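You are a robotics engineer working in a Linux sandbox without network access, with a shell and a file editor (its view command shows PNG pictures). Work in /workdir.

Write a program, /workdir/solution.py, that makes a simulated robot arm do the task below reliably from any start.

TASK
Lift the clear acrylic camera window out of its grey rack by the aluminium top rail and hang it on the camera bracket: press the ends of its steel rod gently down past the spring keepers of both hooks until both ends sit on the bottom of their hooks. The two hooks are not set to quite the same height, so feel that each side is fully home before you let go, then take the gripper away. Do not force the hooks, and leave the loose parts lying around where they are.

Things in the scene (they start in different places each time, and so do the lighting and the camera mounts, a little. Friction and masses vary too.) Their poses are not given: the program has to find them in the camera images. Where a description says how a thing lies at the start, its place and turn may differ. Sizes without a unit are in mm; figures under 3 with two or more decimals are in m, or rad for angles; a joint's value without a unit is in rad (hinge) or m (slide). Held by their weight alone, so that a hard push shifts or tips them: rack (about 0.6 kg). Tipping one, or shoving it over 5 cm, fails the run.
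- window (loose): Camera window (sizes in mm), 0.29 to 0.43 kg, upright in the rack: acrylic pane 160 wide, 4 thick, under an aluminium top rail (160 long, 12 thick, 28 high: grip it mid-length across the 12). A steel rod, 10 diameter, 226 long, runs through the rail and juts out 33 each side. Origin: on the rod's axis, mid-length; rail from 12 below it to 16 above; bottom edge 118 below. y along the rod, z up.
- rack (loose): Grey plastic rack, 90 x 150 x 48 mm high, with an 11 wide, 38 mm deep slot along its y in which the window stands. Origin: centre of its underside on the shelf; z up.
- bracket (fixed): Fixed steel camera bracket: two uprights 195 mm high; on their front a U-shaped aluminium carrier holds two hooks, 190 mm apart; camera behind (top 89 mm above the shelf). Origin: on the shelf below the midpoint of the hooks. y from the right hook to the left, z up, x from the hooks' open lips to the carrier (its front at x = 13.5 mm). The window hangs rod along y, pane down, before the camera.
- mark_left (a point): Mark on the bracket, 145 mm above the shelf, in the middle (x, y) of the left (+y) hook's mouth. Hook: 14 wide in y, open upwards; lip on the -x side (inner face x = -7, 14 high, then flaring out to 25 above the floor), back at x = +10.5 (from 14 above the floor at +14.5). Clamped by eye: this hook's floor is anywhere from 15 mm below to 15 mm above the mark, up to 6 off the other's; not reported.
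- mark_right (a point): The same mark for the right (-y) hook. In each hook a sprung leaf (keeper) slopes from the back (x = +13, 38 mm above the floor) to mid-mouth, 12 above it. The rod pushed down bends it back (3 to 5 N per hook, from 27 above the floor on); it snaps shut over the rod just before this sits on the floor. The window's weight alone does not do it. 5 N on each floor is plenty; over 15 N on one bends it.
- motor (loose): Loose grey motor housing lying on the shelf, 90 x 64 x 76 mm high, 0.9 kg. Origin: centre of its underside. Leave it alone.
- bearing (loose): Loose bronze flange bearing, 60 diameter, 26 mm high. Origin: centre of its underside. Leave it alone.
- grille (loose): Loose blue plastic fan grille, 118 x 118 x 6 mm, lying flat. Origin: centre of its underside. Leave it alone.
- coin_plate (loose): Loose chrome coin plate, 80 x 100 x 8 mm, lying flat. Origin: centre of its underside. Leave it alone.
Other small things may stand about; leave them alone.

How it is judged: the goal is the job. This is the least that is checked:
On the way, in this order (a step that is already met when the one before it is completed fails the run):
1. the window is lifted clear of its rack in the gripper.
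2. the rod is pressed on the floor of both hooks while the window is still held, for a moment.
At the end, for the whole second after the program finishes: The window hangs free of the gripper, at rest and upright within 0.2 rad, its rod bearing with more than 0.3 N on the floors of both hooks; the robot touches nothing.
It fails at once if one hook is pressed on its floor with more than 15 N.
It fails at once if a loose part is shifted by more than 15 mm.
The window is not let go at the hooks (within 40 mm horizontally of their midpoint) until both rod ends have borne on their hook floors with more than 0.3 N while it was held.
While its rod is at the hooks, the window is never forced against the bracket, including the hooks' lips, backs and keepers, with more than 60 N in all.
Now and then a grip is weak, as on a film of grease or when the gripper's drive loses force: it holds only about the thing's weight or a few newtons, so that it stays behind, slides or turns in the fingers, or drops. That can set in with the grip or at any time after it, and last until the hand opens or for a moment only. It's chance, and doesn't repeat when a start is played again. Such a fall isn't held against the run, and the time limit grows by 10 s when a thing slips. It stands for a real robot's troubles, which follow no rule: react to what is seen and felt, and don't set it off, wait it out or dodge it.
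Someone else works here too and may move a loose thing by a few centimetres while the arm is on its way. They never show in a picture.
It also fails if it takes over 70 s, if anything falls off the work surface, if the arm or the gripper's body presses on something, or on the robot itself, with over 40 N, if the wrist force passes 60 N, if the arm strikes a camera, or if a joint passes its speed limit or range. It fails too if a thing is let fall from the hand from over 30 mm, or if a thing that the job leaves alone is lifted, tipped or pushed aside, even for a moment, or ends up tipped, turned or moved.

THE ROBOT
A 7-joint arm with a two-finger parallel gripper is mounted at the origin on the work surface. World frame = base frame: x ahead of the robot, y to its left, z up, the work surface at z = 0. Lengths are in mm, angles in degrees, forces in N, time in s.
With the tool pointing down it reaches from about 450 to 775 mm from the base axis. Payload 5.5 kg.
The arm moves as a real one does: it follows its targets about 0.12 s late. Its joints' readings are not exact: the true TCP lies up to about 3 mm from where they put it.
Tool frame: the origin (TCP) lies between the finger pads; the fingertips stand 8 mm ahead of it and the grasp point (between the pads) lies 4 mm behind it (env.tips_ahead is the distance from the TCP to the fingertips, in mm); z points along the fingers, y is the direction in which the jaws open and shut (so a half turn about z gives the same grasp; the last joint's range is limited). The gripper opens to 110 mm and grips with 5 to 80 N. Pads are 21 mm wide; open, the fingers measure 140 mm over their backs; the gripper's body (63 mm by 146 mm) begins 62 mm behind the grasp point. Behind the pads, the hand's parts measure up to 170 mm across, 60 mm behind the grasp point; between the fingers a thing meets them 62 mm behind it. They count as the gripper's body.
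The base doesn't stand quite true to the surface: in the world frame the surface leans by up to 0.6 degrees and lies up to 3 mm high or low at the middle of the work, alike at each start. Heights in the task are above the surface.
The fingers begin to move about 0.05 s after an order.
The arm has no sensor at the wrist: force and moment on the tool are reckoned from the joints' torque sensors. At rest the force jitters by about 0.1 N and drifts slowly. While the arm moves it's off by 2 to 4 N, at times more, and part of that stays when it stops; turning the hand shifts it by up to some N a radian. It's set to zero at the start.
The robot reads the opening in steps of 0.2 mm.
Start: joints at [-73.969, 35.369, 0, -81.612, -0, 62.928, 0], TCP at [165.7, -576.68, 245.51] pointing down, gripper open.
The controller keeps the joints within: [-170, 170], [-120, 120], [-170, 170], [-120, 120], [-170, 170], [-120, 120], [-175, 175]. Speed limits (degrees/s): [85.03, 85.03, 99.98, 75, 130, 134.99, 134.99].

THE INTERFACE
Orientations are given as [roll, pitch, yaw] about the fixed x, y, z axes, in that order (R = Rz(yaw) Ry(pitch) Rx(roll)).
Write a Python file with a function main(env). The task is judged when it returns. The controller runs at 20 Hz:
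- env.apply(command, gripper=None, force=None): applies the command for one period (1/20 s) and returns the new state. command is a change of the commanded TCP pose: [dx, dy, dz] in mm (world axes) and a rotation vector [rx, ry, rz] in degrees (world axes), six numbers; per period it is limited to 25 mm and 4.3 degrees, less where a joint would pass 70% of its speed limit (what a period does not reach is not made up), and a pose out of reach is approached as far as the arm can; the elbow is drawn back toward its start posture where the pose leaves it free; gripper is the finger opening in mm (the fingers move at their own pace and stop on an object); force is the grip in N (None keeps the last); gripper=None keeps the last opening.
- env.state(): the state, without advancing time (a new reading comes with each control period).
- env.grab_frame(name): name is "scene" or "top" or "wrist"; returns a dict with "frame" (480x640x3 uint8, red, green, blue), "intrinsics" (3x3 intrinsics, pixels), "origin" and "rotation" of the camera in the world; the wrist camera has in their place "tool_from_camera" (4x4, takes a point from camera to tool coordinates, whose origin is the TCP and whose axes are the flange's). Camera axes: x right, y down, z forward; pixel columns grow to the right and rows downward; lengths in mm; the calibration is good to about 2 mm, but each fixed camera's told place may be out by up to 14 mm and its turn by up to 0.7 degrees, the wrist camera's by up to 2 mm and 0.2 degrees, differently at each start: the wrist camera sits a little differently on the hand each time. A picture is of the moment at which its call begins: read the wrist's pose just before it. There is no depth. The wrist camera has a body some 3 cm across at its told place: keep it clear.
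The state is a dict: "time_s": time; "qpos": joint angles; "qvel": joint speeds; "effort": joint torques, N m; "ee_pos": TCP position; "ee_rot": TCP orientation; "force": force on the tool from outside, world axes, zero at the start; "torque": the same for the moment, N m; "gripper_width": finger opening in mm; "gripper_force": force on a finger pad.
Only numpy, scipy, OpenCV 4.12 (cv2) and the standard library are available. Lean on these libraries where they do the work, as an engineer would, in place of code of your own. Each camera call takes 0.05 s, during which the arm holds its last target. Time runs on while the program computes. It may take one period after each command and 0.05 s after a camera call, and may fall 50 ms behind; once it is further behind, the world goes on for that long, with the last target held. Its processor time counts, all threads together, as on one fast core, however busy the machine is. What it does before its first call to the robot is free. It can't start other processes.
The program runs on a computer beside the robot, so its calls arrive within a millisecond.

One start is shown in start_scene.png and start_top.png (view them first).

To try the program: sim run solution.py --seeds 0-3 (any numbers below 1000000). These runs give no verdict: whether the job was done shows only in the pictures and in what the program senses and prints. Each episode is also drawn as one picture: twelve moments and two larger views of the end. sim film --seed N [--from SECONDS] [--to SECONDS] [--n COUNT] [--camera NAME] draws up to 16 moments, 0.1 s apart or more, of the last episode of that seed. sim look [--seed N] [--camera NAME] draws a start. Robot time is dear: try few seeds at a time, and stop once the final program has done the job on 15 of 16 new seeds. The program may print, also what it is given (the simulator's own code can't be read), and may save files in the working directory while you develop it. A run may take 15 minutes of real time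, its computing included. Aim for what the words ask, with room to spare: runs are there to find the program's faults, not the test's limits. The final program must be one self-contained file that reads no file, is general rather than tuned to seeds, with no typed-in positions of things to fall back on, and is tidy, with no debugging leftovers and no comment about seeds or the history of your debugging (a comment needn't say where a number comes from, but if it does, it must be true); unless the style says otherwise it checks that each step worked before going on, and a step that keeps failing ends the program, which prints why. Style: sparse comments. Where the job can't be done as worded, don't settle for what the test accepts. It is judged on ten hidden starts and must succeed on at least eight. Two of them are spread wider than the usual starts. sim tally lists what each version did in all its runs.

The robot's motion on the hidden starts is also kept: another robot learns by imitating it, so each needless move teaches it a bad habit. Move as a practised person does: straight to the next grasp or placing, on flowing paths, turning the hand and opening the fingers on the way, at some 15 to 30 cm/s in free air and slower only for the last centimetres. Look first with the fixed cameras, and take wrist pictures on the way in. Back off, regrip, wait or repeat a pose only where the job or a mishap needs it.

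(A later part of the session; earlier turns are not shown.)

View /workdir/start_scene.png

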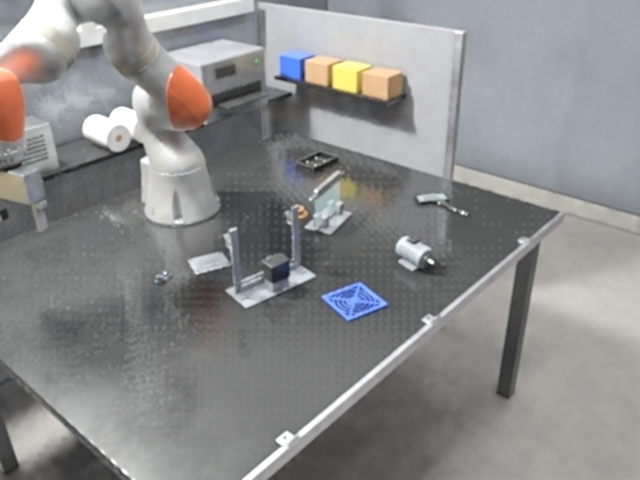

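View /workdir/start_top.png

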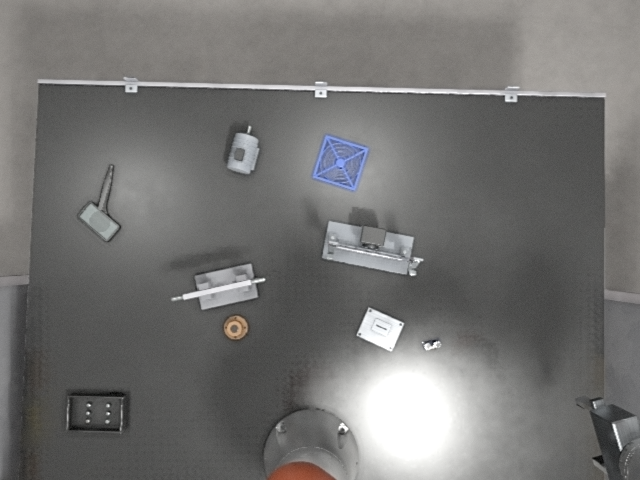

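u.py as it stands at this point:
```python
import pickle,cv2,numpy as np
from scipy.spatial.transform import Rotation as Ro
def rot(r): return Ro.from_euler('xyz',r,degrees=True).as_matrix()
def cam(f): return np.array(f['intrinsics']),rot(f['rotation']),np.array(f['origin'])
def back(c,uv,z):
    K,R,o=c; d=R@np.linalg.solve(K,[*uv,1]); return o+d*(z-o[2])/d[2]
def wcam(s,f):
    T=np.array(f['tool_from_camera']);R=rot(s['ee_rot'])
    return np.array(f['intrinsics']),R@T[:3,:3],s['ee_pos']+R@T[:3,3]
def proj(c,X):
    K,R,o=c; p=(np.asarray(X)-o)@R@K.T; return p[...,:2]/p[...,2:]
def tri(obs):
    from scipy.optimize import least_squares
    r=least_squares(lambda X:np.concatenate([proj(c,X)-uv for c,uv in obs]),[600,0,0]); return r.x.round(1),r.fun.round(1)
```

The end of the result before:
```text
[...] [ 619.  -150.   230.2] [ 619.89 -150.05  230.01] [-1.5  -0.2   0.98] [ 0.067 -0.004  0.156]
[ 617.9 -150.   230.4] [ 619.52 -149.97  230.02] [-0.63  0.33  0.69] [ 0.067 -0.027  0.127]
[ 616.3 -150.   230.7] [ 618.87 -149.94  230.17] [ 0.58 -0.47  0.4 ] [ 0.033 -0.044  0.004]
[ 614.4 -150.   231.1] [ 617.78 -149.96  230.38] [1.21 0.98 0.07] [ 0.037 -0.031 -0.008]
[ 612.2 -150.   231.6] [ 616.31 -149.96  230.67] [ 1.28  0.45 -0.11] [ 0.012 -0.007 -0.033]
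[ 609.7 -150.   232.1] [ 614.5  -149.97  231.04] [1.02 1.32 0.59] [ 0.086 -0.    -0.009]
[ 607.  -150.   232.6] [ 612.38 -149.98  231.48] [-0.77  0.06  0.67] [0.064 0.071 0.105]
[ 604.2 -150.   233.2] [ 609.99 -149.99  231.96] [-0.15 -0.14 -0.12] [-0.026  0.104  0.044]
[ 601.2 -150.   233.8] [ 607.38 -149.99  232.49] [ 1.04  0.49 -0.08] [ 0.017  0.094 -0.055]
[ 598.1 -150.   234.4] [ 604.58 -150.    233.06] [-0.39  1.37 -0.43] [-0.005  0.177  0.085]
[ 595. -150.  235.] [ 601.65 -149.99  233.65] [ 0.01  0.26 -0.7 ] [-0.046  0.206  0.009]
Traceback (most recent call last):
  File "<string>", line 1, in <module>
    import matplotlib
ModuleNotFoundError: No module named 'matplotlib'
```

```bash
cd /workdir; cat > p1.py <<'E'
"""Take the camera window from its rack and hang it in the two hooks of the bracket.

Units: mm, N, s, rad. A pose is a 4x4 matrix.
"""
from collections import deque

import cv2
import numpy as np
from scipy.spatial.transform import Rotation

cv2.setNumThreads(1)

DT = 0.05
UP = np.array([0.0, 0.0, 1.0])
ROD_IN_RACK = 128.0
MARK_HEIGHT = 145.0
HOOK_Y = 95.0


class Failure(Exception):
    """The job cannot go on."""


def pose(position=(0, 0, 0), rotvec=(0, 0, 0)):
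    T = np.eye(4)
    T[:3, :3] = cv2.Rodrigues(np.array(rotvec, float))[0]
    T[:3, 3] = position
    return T


def level(position, yaw):
    return pose(position, yaw * UP)


def yaw_of(T):
    return np.arctan2(-T[0, 1], T[1, 1])


def rotvec_of(R):
    return Rotation.from_matrix(R[:3, :3]).as_rotvec()


def euler_pose(position, degrees):
    return pose(position, Rotation.from_euler("xyz", degrees, degrees=True).as_rotvec())


def transform(T, points):
    return np.asarray(points, float) @ T[:3, :3].T + T[:3, 3]


def limited(v, size):
    return v * min(1.0, size / max(np.linalg.norm(v), 1e-9))


# ---------------------------------------------------------------- vision

def outline(x0, x1, y0, y1, z):
    corners = [(x0, y0, z), (x1, y0, z), (x1, y1, z), (x0, y1, z)]
    return list(zip(corners, corners[1:] + corners[:1]))


def sides(x0, x1, y0, y1, z):
    return outline(x0, x1, y0, y1, z)[1::2]


def box(xs, ys, zs):
    return np.array([(x, y, z) for x in xs for y in ys for z in zs], float)


class Model:
    """Level edges along x or y, cut into short pieces; built from (edges, piece length) pairs."""

    def __init__(self, *groups):
        mids, spans = [], []
        for edges, length in groups:
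            for a, b in np.array(edges, float):
                n = max(1, round(np.linalg.norm(b - a) / length))
                mids += [a + (b - a) * (i + 0.5) / n for i in range(n)]
                spans += [(b - a) / n] * n
        self.mid, self.span = np.array(mids), np.array(spans)


# The bracket's frame lies midway between the marks, the rack's on the rod of a window standing in it.
BRACKET_BASE = (outline(-19.2, 78.5, -110.5, 110.5, 6 - MARK_HEIGHT)
                + outline(36.6, 78, -28.6, 28.6, 88 - MARK_HEIGHT)
                + sides(13.5, 17.5, -80, 80, 40 - MARK_HEIGHT)[1:])
POST_TOPS = (outline(17.5, 21.5, 84, 104, 195 - MARK_HEIGHT)
             + outline(17.5, 21.5, -104, -84, 195 - MARK_HEIGHT))
RAIL_TOP = outline(-6, 6, -80, 80, 16)
ROD_ENDS = sides(-5, 5, 84, 108, 0) + sides(-5, 5, -108, -84, 0)
RACK_BASE = outline(-45, 45, -75, 75, 10 - ROD_IN_RACK)
BRACKET = Model((BRACKET_BASE, 12), (POST_TOPS, 5))
RACK = Model((RACK_BASE, 10))
WINDOW = Model((RAIL_TOP[1::2] + ROD_ENDS, 8), (RAIL_TOP[::2], 3))
RACKED_WINDOW = Model((RAIL_TOP + ROD_ENDS + RACK_BASE, 12))


class View:
    """A picture with its camera's pose; `hidden` lists convex bodies that block the sight."""

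    def __init__(self, shot, camera, hidden=()):
        self.grey = cv2.cvtColor(shot["frame"], cv2.COLOR_RGB2GRAY).astype(np.float32)
        self.P = np.array(shot["intrinsics"]) @ np.linalg.inv(camera)[:3]
        self.free = np.ones(self.grey.shape, np.uint8)
        for corners in hidden:
            cv2.fillConvexPoly(self.free, cv2.convexHull(self.project(corners).astype(np.int32)), 0)

    def project(self, points):
        p = points @ self.P[:, :3].T + self.P[:, 3]
        return p[..., :2] / np.maximum(p[..., 2:], 1.0)

    def edge_field(self, corner, shape, cell):
        """Edge directions, as cosine and sine of the doubled angle, on a level grid (rows x, columns y)."""
        H = self.P @ np.array([[0, cell, corner[0]], [cell, 0, corner[1]], [0, 0, corner[2]], [0, 0, 1]])
        size = (int(shape[1]), int(shape[0]))
        flat = cv2.warpPerspective(self.grey, H, size, flags=cv2.WARP_INVERSE_MAP | cv2.INTER_LINEAR)
        free = cv2.warpPerspective(self.free, H, size, flags=cv2.WARP_INVERSE_MAP | cv2.INTER_NEAREST)
        gx, gy = cv2.Sobel(flat, -1, 0, 1), cv2.Sobel(flat, -1, 1, 0)
        scale = cv2.erode(free, np.ones((5, 5), np.uint8)) / (gx * gx + gy * gy + 40.0 ** 2)
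        return (gx * gx - gy * gy) * scale, 2 * gx * gy * scale

    def search(self, model, centre, reach, yaws, avoid=None, cell=2.5):
        """Best level pose of the model within `reach` (x, y) of `centre`, and its score (at most 1)."""
        half = np.round(np.array(reach) / cell).astype(int)
        rows, cols = 2 * half + 1
        pad = int(np.hypot(*model.mid[:, :2].T).max() / cell) + 2
        heights, layer = np.unique(model.mid[:, 2].round(), return_inverse=True)
        fields = [self.edge_field(centre + np.r_[-(half + pad) * cell, z], 2 * (half + pad) + 1, cell)
                  for z in heights]
        xs, ys = (centre[i] + cell * np.arange(-half[i], half[i] + 1) for i in (0, 1))
        blank = np.zeros((rows, cols), np.float32)
        if avoid is not None:
            blank[np.hypot(xs[:, None] - avoid[0], ys - avoid[1]) < 130] = -np.inf
        combine = [np.add if span[1] else np.subtract for span in model.span]
        best, best_score = None, -np.inf
        for yaw in yaws:
            maps = [cv2.addWeighted(c, np.cos(2 * yaw), s, np.sin(2 * yaw), 0) for c, s in fields]
            shifts = np.round(transform(level((0, 0, 0), yaw), model.mid)[:, :2] / cell).astype(int) + pad
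            total = blank.copy()
            for (i, j), k, operation in zip(shifts.tolist(), layer, combine):
                operation(total, maps[k][i:i + rows, j:j + cols], out=total)
            i, j = np.unravel_index(total.argmax(), total.shape)
            if total[i, j] > best_score:
                best, best_score = level((xs[i], ys[j], centre[2]), yaw), total[i, j]
        return best, best_score / len(model.mid)

    def match(self, model, T, reach):
        """For each piece: the edge point found within `reach` pixels, its normal, visibility and contrast."""
        along = np.linspace(-0.35, 0.35, 5)[:, None]
        uv = self.project(transform(T, model.mid[:, None] + along * model.span[:, None]))
        normal = (uv[:, -1] - uv[:, 0])[:, ::-1] * (1, -1)
        normal /= np.linalg.norm(normal, axis=1, keepdims=True) + 1e-9
        steps = np.arange(-reach - 1, reach + 1.1, 0.5)
        grid = uv[:, :, None] + steps[:, None] * normal[:, None, None]
        grid = grid.reshape(len(uv), -1, 2).astype(np.float32)
        visible = cv2.remap(self.free, grid, None, cv2.INTER_NEAREST).all(axis=1)
        profile = cv2.remap(self.grey, grid, None, cv2.INTER_CUBIC, borderMode=cv2.BORDER_REPLICATE)
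        profile = profile.reshape(len(uv), len(along), -1).mean(axis=1)
        slope = np.abs(profile[:, 2:] - profile[:, :-2])
        before, here, after, steps = slope[:, :-2], slope[:, 1:-1], slope[:, 2:], steps[2:-2]
        peaks = here * ((here >= before) & (here > after))
        k = (peaks * np.exp(-0.7 * (steps / reach) ** 2)).argmax(axis=1)
        at = np.arange(len(k)), k
        offset = steps[k] + 0.25 * (after - before)[at] / np.maximum((2 * here - before - after)[at], 1e-3)
        return uv[:, 2] + offset[:, None] * normal, normal, visible, peaks[at]

    def fit(self, model, prior, spread, reaches=(5, 3, 2)):
        """Refine a pose, trusting it to `spread` (shifts and turns about its own axes).

        Returns the pose, the share of the model in sight and the share of that lying on edges.
        """
        change, stiffness = np.zeros(6), np.diag(1 / np.square(spread))
        nudges = np.array([pose(d[:3], d[3:]) for d in np.vstack([np.zeros(6), 1e-4 * np.eye(6)])])
        points = np.array([transform(nudge, model.mid) for nudge in nudges])
        T = prior
        for reach in reaches:
            found, normal, visible, contrast = self.match(model, T, reach)
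            usable = visible & (contrast > 4)
            for _ in range(4):
                errors = ((self.project(transform(T, points)) - found) * normal).sum(axis=2)
                error, J = errors[0], (errors[1:] - errors[0]) / 1e-4
                JW = J * usable / (1 + (error / (0.3 * reach)) ** 2)
                change -= np.linalg.solve(JW @ J.T + stiffness, JW @ error + stiffness @ change)
                T = prior @ pose(change[:3], change[3:])
        return T, visible.mean(), (usable & (np.abs(error) < 1.2)).sum() / max(visible.sum(), 1)


def survey(env):
    """Rough poses of the bracket and the rack from the top camera."""
    shot = env.grab_frame("top")
    view = View(shot, euler_pose(shot["origin"], shot["rotation"]))
    yaws = np.radians(np.arange(-90, 90, 3))
    ahead, reach = 560, (240, 480)  # what the arm can reach in front of it
    bracket, bracket_score = view.search(BRACKET, np.array([ahead, 0, MARK_HEIGHT]), reach, yaws)
    rack, rack_score = view.search(RACKED_WINDOW, np.array([ahead, 0, ROD_IN_RACK]), reach, yaws,
                                   avoid=bracket[:2, 3])
    return bracket, rack, bracket_score, rack_score, view
E
cat >> u.py <<'E'
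def draw(im,view,model,T,col,k=1):
    from p1 import transform
    for m,s in zip(model.mid,model.span):
        a,b=((view.project(transform(T,[m-.25*s,m+.25*s]))+.5)*k-.5)*16
        if max(abs(a).max(),abs(b).max())<1e6: cv2.line(im,tuple(a.astype(int).tolist()),tuple(b.astype(int).tolist()),col,1,cv2.LINE_AA,4)
def sheet(im,n,name='m.png'):
    im=im+[im[0]*0]*(-len(im)%n)
    cv2.imwrite(name,np.vstack([np.hstack(im[i:i+n]) for i in range(0,len(im),n)])[...,::-1])
E
for s in $(seq 14 41); do sim look --seed $s --camera top >/dev/null; done
cat > t1.py <<'E'
from u import *; from p1 import *; import time,glob
o=pickle.load(open('d/cap_476028.pkl','rb'))['top']; o['origin']=[480,0,1250];o['rotation']=[-175.6,0,-90]
class E:
    def grab_frame(s,n): return o
out=[]
for i in range(3,len(glob.glob('pics/look*'))+1):
    o['frame']=cv2.imread(f'pics/look_{i}.png')[...,::-1].copy();t=time.time()
    b,r,sb,sr,v=survey(E());print(i-1,round(time.time()-t,2),b[:2,3],round(np.degrees(yaw_of(b))),r[:2,3],round(np.degrees(yaw_of(r))),'%.2f %.2f'%(sb,sr))
    im=o['frame'];draw(im,v,BRACKET,b,(255,0,0));draw(im,v,RACKED_WINDOW,r,(0,255,0));out.append(im[150:330,140:500])
sheet(out,4)
E
python3 t1.py
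```

View /workdir/m.png

```text
2 0.2 [605.  147.5] -18 [ 547.5 -145. ] -6 0.59 0.80
3 0.19 [ 495.  -142.5] 9 [552.5 237.5] 21 0.60 0.60
4 0.18 [497.5 132.5] -30 [ 635. -235.] -18 0.67 0.69
5 0.17 [ 647.5 -155. ] -12 [562.5 140. ] -24 0.64 0.81
6 0.18 [467.5 152.5] 3 [ 605.  -107.5] 21 0.68 0.73
7 0.18 [ 595. -280.] 6 [520.  282.5] 3 0.63 0.84
8 0.18 [580. 245.] -9 [ 625.  -252.5] -3 0.67 0.71
9 0.2 [ 622.5 -242.5] -3 [615. 110.] 18 0.64 0.81
10 0.19 [517.5 135. ] 15 [ 652.5 -260. ] -27 0.68 0.72
11 0.19 [567.5 175. ] -39 [ 475.  -207.5] 0 0.61 0.69
12 0.19 [ 572.5 -152.5] 0 [450. 240.] 18 0.59 0.78
13 0.19 [ 647.5 -170. ] 6 [407.5 230. ] 12 0.55 0.67
14 0.21 [ 505.  -177.5] 18 [460. 260.] 30 0.71 0.74
15 0.2 [562.5 152.5] -30 [527.5 -72.5] -24 0.60 0.74
16 0.22 [ 505. -325.] 24 [430.  197.5] 9 0.66 0.86
17 0.19 [475. 220.] 9 [ 457.5 -235. ] -30 0.71 0.66
18 0.22 [ 587.5 -115. ] -3 [480. 130.] -21 0.58 0.61
19 0.22 [ 520. -255.] -6 [582.5 220. ] -15 0.56 0.77
20 0.2 [ 450. -270.] -9 [592.5  85. ] -15 0.56 0.79
21 0.21 [555.  312.5] -18 [ 677.5 -120. ] -6 0.68 0.56
22 0.18 [ 567.5 -202.5] 0 [600.  272.5] 30 0.67 0.77
23 0.18 [627.5 240. ] 3 [457.5 -87.5] -6 0.61 0.84
24 0.19 [442.5 -97.5] 9 [470.  277.5] 9 0.70 0.76
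25 0.2 [445.  102.5] 6 [ 540. -235.] 12 0.65 0.78
26 0.19 [522.5 125. ] -3 [ 432.5 -317.5] 6 0.65 0.66
27 0.21 [ 640. -145.] 18 [580. 230.] -12 0.68 0.76
28 0.22 [415.  257.5] 45 [ 677.5 -122.5] -6 0.57 0.72
29 0.2 [567.5 175. ] 3 [ 517.5 -257.5] 9 0.60 0.79
30 0.19 [495. 310.] -12 [ 550. -170.] 0 0.62 0.82
31 0.2 [ 637.5 -290. ] -18 [505. 135.] -21 0.62 0.82
32 0.19 [ 605. -265.] 9 [610. 290.] -18 0.58 0.70
33 0.19 [ 575.  -162.5] 15 [490. 295.] 6 0.65 0.71
34 0.19 [405.  247.5] 27 [ 422.5 -175. ] -9 0.59 0.79
35 0.19 [ 530.  -287.5] 12 [562.5  95. ] 12 0.60 0.78
36 0.2 [485. 200.] 24 [517.5 -67.5] 9 0.55 0.73
37 0.2 [ 530.  -117.5] 15 [572.5 140. ] -21 0.56 0.71
38 0.2 [477.5 187.5] -21 [527.5 -90. ] 0 0.69 0.83
39 0.2 [ 627.5 -277.5] -30 [550.  112.5] -6 0.59 0.78
40 0.2 [ 522.5 -275. ] -12 [487.5 172.5] -24 0.60 0.72
41 0.21 [580. 295.] -6 [670.  -92.5] 36 0.69 0.75
```

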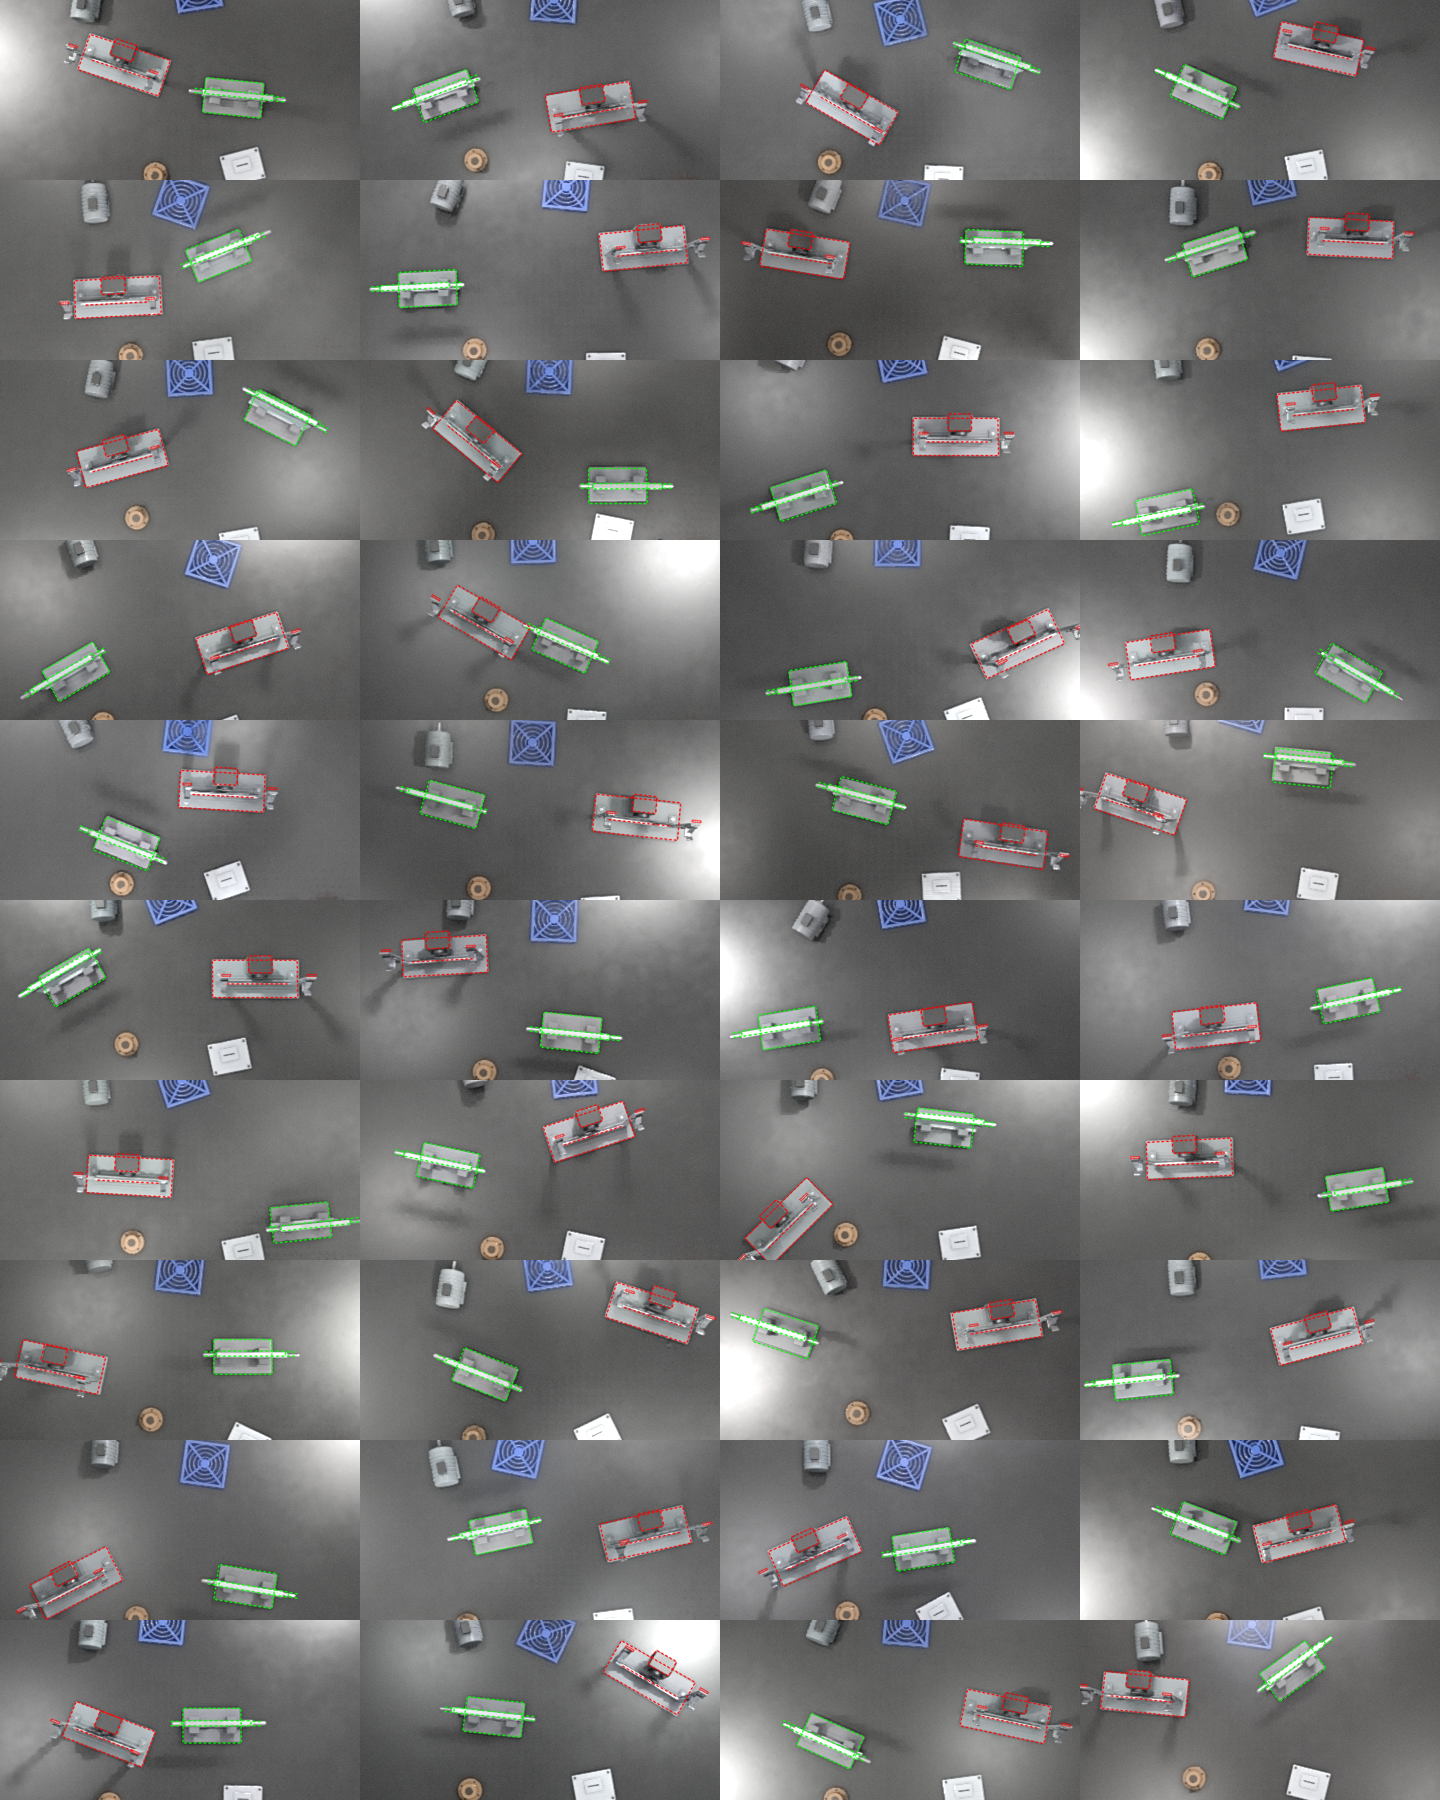

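```bash
cd /workdir; cat > t2.py <<'E'
from u import *; from p1 import *; import time
np.set_printoptions(precision=1,suppress=True)
log,p=pickle.load(open('d/survey.pkl','rb'));out=[]
f=lambda T:(T[:3,3],np.degrees(rotvec_of(T)))
for i,(s,sh) in enumerate(p):
    T=euler_pose(s['ee_pos'],s['ee_rot']);w=55
    v=View(sh,T@sh['tool_from_camera'],[transform(T,box((-16,16),(k*(w-3),k*(w+17)),(-65,10))) for k in(1,-1)]);v.free[375:]=0
    im=sh['frame'].copy();t=time.time()
    if i in(6,7,8,9):
        c,sc=v.search(RACKED_WINDOW,np.array([586,229,128.]),(75,75),np.radians(np.arange(-15,16,2)),cell=2)
        r,a,b=v.fit(RACK,c,[5,5,3,.005,.005,.05]);W,a2,b2=v.fit(WINDOW,c,[5,5,3,.005,.005,.05])
        print(i,'%.3f %.2f'%(time.time()-t,sc),*f(r),'%.2f %.2f'%(a,b),*f(W),'%.2f %.2f'%(a2,b2));draw(im,v,RACK,r,(255,0,0));draw(im,v,WINDOW,W,(0,255,0))
    else:
        c,sc=v.search(BRACKET,np.array([608,-150,145.]),(40,40),np.radians(np.arange(-4.5,5,1.5)),cell=2)
        r,a,b=v.fit(BRACKET,c,[5,5,4,.01,.01,.05]);print(i,'%.3f %.2f'%(time.time()-t,sc),c[:3,3],*f(r),'%.2f %.2f'%(a,b));draw(im,v,BRACKET,r,(255,0,0))
    im[v.free==0]//=2;out.append(im)
sheet([out[i] for i in (0,1,2,6,7,8)],3)
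E
python3 t2.py
```

View /workdir/m.png

```text
0 0.009 0.57 [ 624. -168.  145.] [ 623.1 -167.1  151.7] [-0.6  0.2 -0.6] 0.90 0.85
1 0.007 0.64 [ 622. -166.  145.] [ 620.3 -166.4  149.6] [-0.1 -0.8 -0.6] 0.99 0.86
2 0.007 0.62 [ 622. -166.  145.] [ 619.7 -166.3  148.9] [-0.1 -1.  -0.8] 0.85 0.83
3 0.006 0.64 [ 622. -166.  145.] [ 618.3 -166.4  150. ] [-0.  -0.9 -0.7] 0.90 0.92
4 0.006 0.64 [ 622. -166.  145.] [ 623.6 -167.5  148.1] [ 0.3  0.3 -0.8] 0.87 0.89
5 0.006 0.34 [ 624. -166.  145.] [ 619.9 -164.7  147.8] [ 0.1 -0.7 -0.4] 0.56 0.74
6 0.009 0.61 [603.  213.3 126.1] [-0.  -0.   3.3] 1.00 0.90 [601.2 213.6 125.9] [0.  0.  3.3] 0.63 0.89
7 0.009 0.70 [602.1 213.4 125.4] [-0.  -0.   3.1] 1.00 0.92 [600.8 214.3 123.4] [-0.  -0.   3.3] 1.00 0.78
8 0.009 0.56 [602.  213.2 126.2] [-0.  -0.   3.3] 1.00 0.85 [601.1 213.  123.2] [0.  0.  3.4] 0.73 0.80
9 0.010 0.77 [601.7 214.1 126.4] [ 0.  -0.   3.2] 1.00 0.98 [599.6 217.5 128.5] [0.1 0.  3.3] 1.00 0.77
10 0.006 0.65 [ 620. -166.  145.] [ 620.3 -165.5  150.2] [ 0.1  0.4 -0.8] 1.00 0.77
11 0.006 0.67 [ 618. -166.  145.] [ 615.9 -165.7  148.8] [ 0.  -0.8 -0.7] 1.00 0.88
12 0.006 0.56 [ 618. -166.  145.] [ 618.3 -166.   151. ] [-0.2  0.2 -0.8] 0.90 0.84
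```

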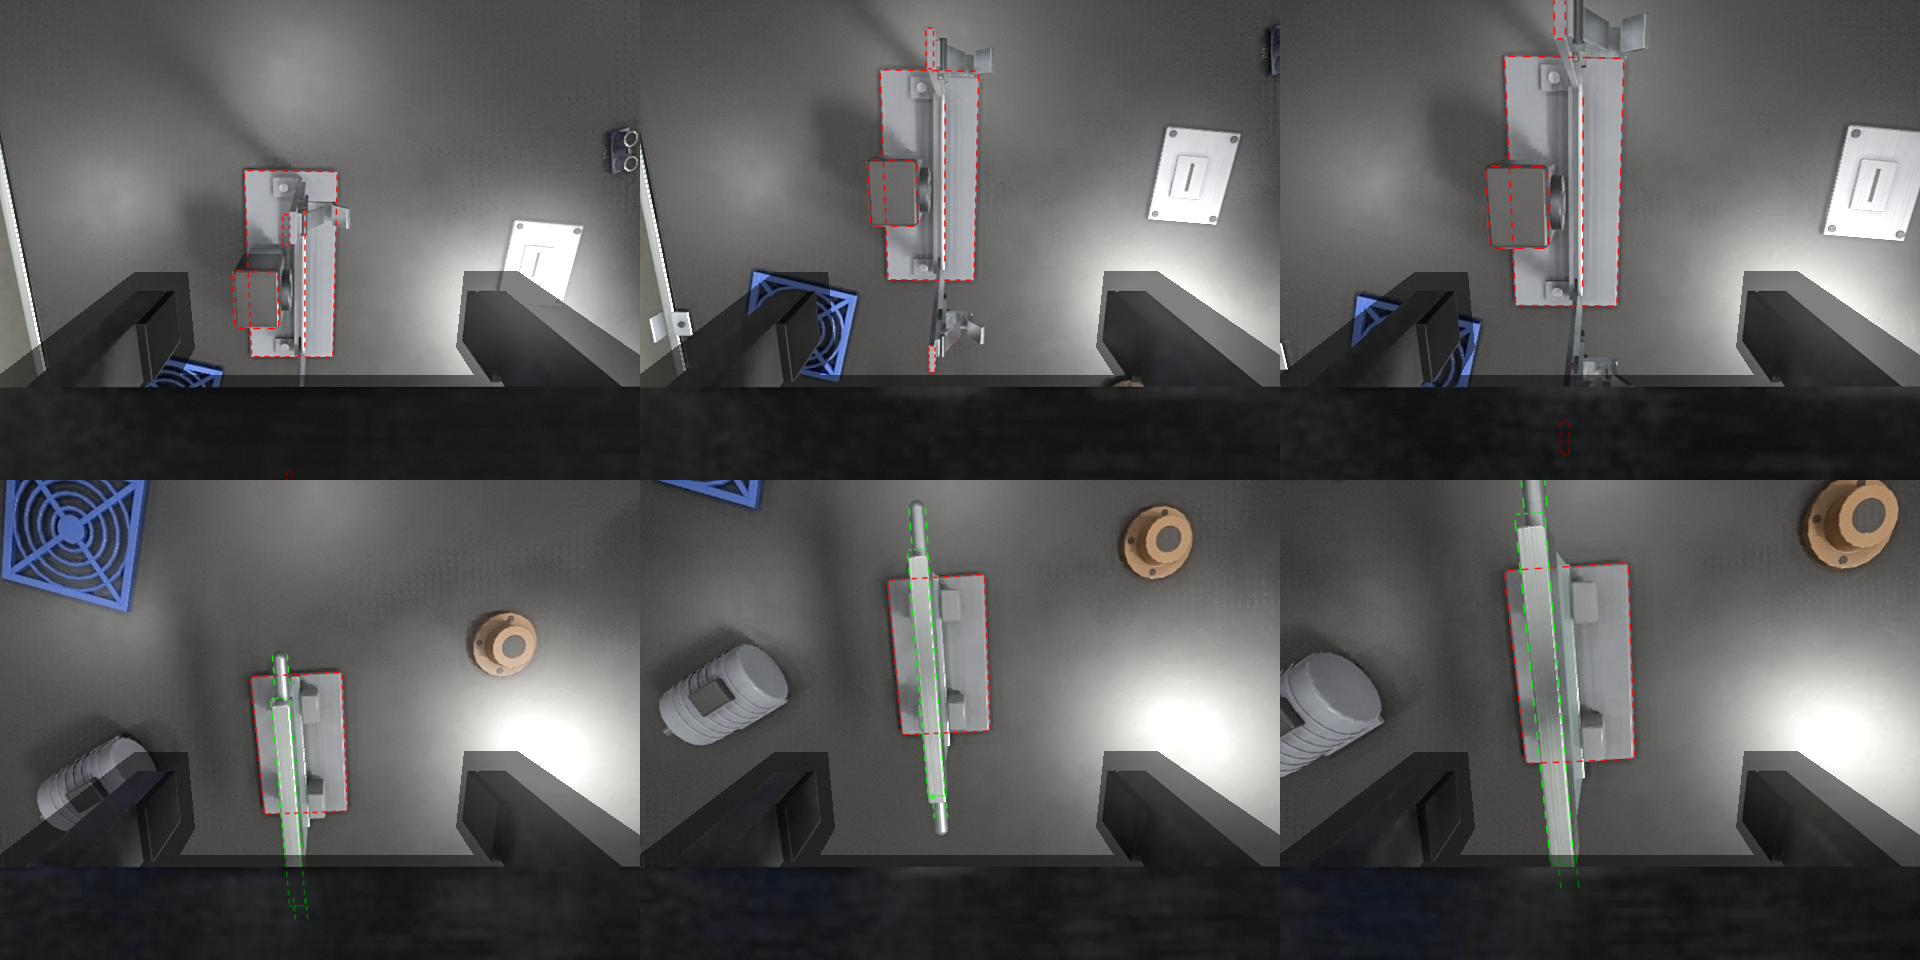

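```bash
cd /workdir; python3 - <<'E'
s=open('p1.py').read()
s=s.replace("RACK = Model(","POSTS = Model((POST_TOPS, 3))\nRACK = Model(")
s=s.replace("""    return bracket, rack, bracket_score, rack_score, view
""","""    if min(bracket_score, rack_score) < 0.3:
        raise Failure("the top camera does not show both the bracket and the window in its rack")
    return bracket, rack


def fan(T, half_width, step):
    \"\"\"Yaws around that of T; arguments in degrees.\"\"\"
    return yaw_of(T) + np.radians(np.arange(-half_width, half_width + step / 2, step))


def find_bracket(view, guess):
    \"\"\"The bracket's pose in a wrist picture, or None.\"\"\"
    rough, score = view.search(BRACKET, guess[:3, 3], (44, 44), fan(guess, 4.5, 1.5), cell=2)
    if score < 0.2:
        return None
    base, _, _ = view.fit(BRACKET, rough, (5, 5, 4, 0.002, 0.002, 0.05))
    posts, _ = view.search(POSTS, base[:3, 3], (4.5, 4.5), [yaw_of(base)], cell=0.7)
    dx, dy, _ = transform(np.linalg.inv(base), posts[:3, 3]) / 170
    leaning = base @ pose((120 * dx, 120 * dy, 0), (-dy, dx, 0))
    bracket, seen, agreed = view.fit(BRACKET, leaning, (5, 5, 4, 0.01, 0.01, 0.05), (3, 2))
    trace("bracket", view, BRACKET, bracket, score, seen, agreed)
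    return bracket if seen > 0.45 and agreed > 0.6 else None


def find_window(view, guess):
    \"\"\"The poses of the rack and of the window standing in it, or None.\"\"\"
    rough, score = view.search(RACKED_WINDOW, guess[:3, 3], (90, 90), fan(guess, 24, 2), cell=2)
    if score < 0.3:
        return None
    rail, _ = view.search(WINDOW, rough[:3, 3], (8, 14), fan(rough, 2, 1), cell=1)
    window, seen, agreed = view.fit(WINDOW, rail, (5, 5, 3, 0.002, 0.002, 0.05), (7, 4, 2))
    base, _ = view.search(RACK, rough[:3, 3], (10, 14), fan(window, 2, 1), cell=1.5)
    rack, _, _ = view.fit(RACK, base, (5, 5, 3, 0.002, 0.002, 0.05))
    trace("rack", view, RACK, rack)
    trace("window", view, WINDOW, window, score, seen, agreed)
    return (rack, window) if seen > 0.6 and agreed > 0.55 else None
""")
open('p1.py','w').write(s)
E
cat > t2.py <<'E'
from u import *; from p1 import *; import time,p1
np.set_printoptions(precision=2,suppress=True)
log,p=pickle.load(open('d/survey.pkl','rb'));out=[]
p1.trace=lambda n,v,m,T,*a:print(i,n,T[:3,3],np.degrees(rotvec_of(T)),np.array(a))
for i,(s,sh) in enumerate(p):
    T=euler_pose(s['ee_pos'],s['ee_rot']);w=55
    v=View(sh,T@sh['tool_from_camera'],[transform(T,box((-13,13),(k*(w-3),k*(w+17)),(-65,9))) for k in(1,-1)]);v.free[375:]=0
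    if i in(6,7,8,9): find_window(v,level([586,229,128.],0))
    else: find_bracket(v,level([608,-150,145.],0))
E
python3 t2.py
```

```text
0 bracket [ 620.31 -168.33  151.36] [-0.23 -0.96 -0.74] [0.57 0.9  0.86]
1 bracket [ 619.97 -166.28  149.86] [-0.14 -0.99 -0.81] [0.64 0.99 0.85]
2 bracket [ 619.52 -164.28  149.53] [-0.81 -1.05 -0.77] [0.62 0.87 0.84]
3 bracket [ 618.09 -166.34  150.2 ] [-0.08 -0.91 -0.68] [0.64 0.9  0.93]
4 bracket [ 621.27 -165.96  148.3 ] [-0.25 -0.77 -0.88] [0.64 0.89 0.84]
5 bracket [ 619.68 -164.55  147.68] [ 0.07 -0.77 -0.5 ] [0.34 0.56 0.77]
6 rack [603.04 213.22 126.06] [-0.01 -0.    3.3 ] []
6 window [600.87 218.72 126.05] [ 0.   -0.    3.36] [0.56 0.63 1.  ]
7 rack [602.17 213.36 125.38] [-0.   -0.    3.13] []
7 window [600.34 218.47 125.81] [ 0.   -0.    3.36] [0.68 1.   0.8 ]
8 rack [602.   213.18 126.18] [-0.   -0.    3.26] []
8 window [600.75 217.85 123.4 ] [0.   0.   3.36] [0.59 0.75 0.84]
9 rack [601.72 214.04 126.39] [ 0.   -0.    3.17] []
9 window [599.48 219.46 125.8 ] [0.   0.   3.32] [0.77 1.   0.8 ]
10 bracket [ 617.48 -165.47  149.97] [ 0.06 -0.84 -0.86] [0.65 1.   0.83]
11 bracket [ 615.85 -165.79  149.03] [ 0.06 -0.86 -0.72] [0.67 1.   0.88]
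12 bracket [ 615.28 -166.11  150.24] [-0.13 -1.06 -0.76] [0.56 0.9  0.85]
```

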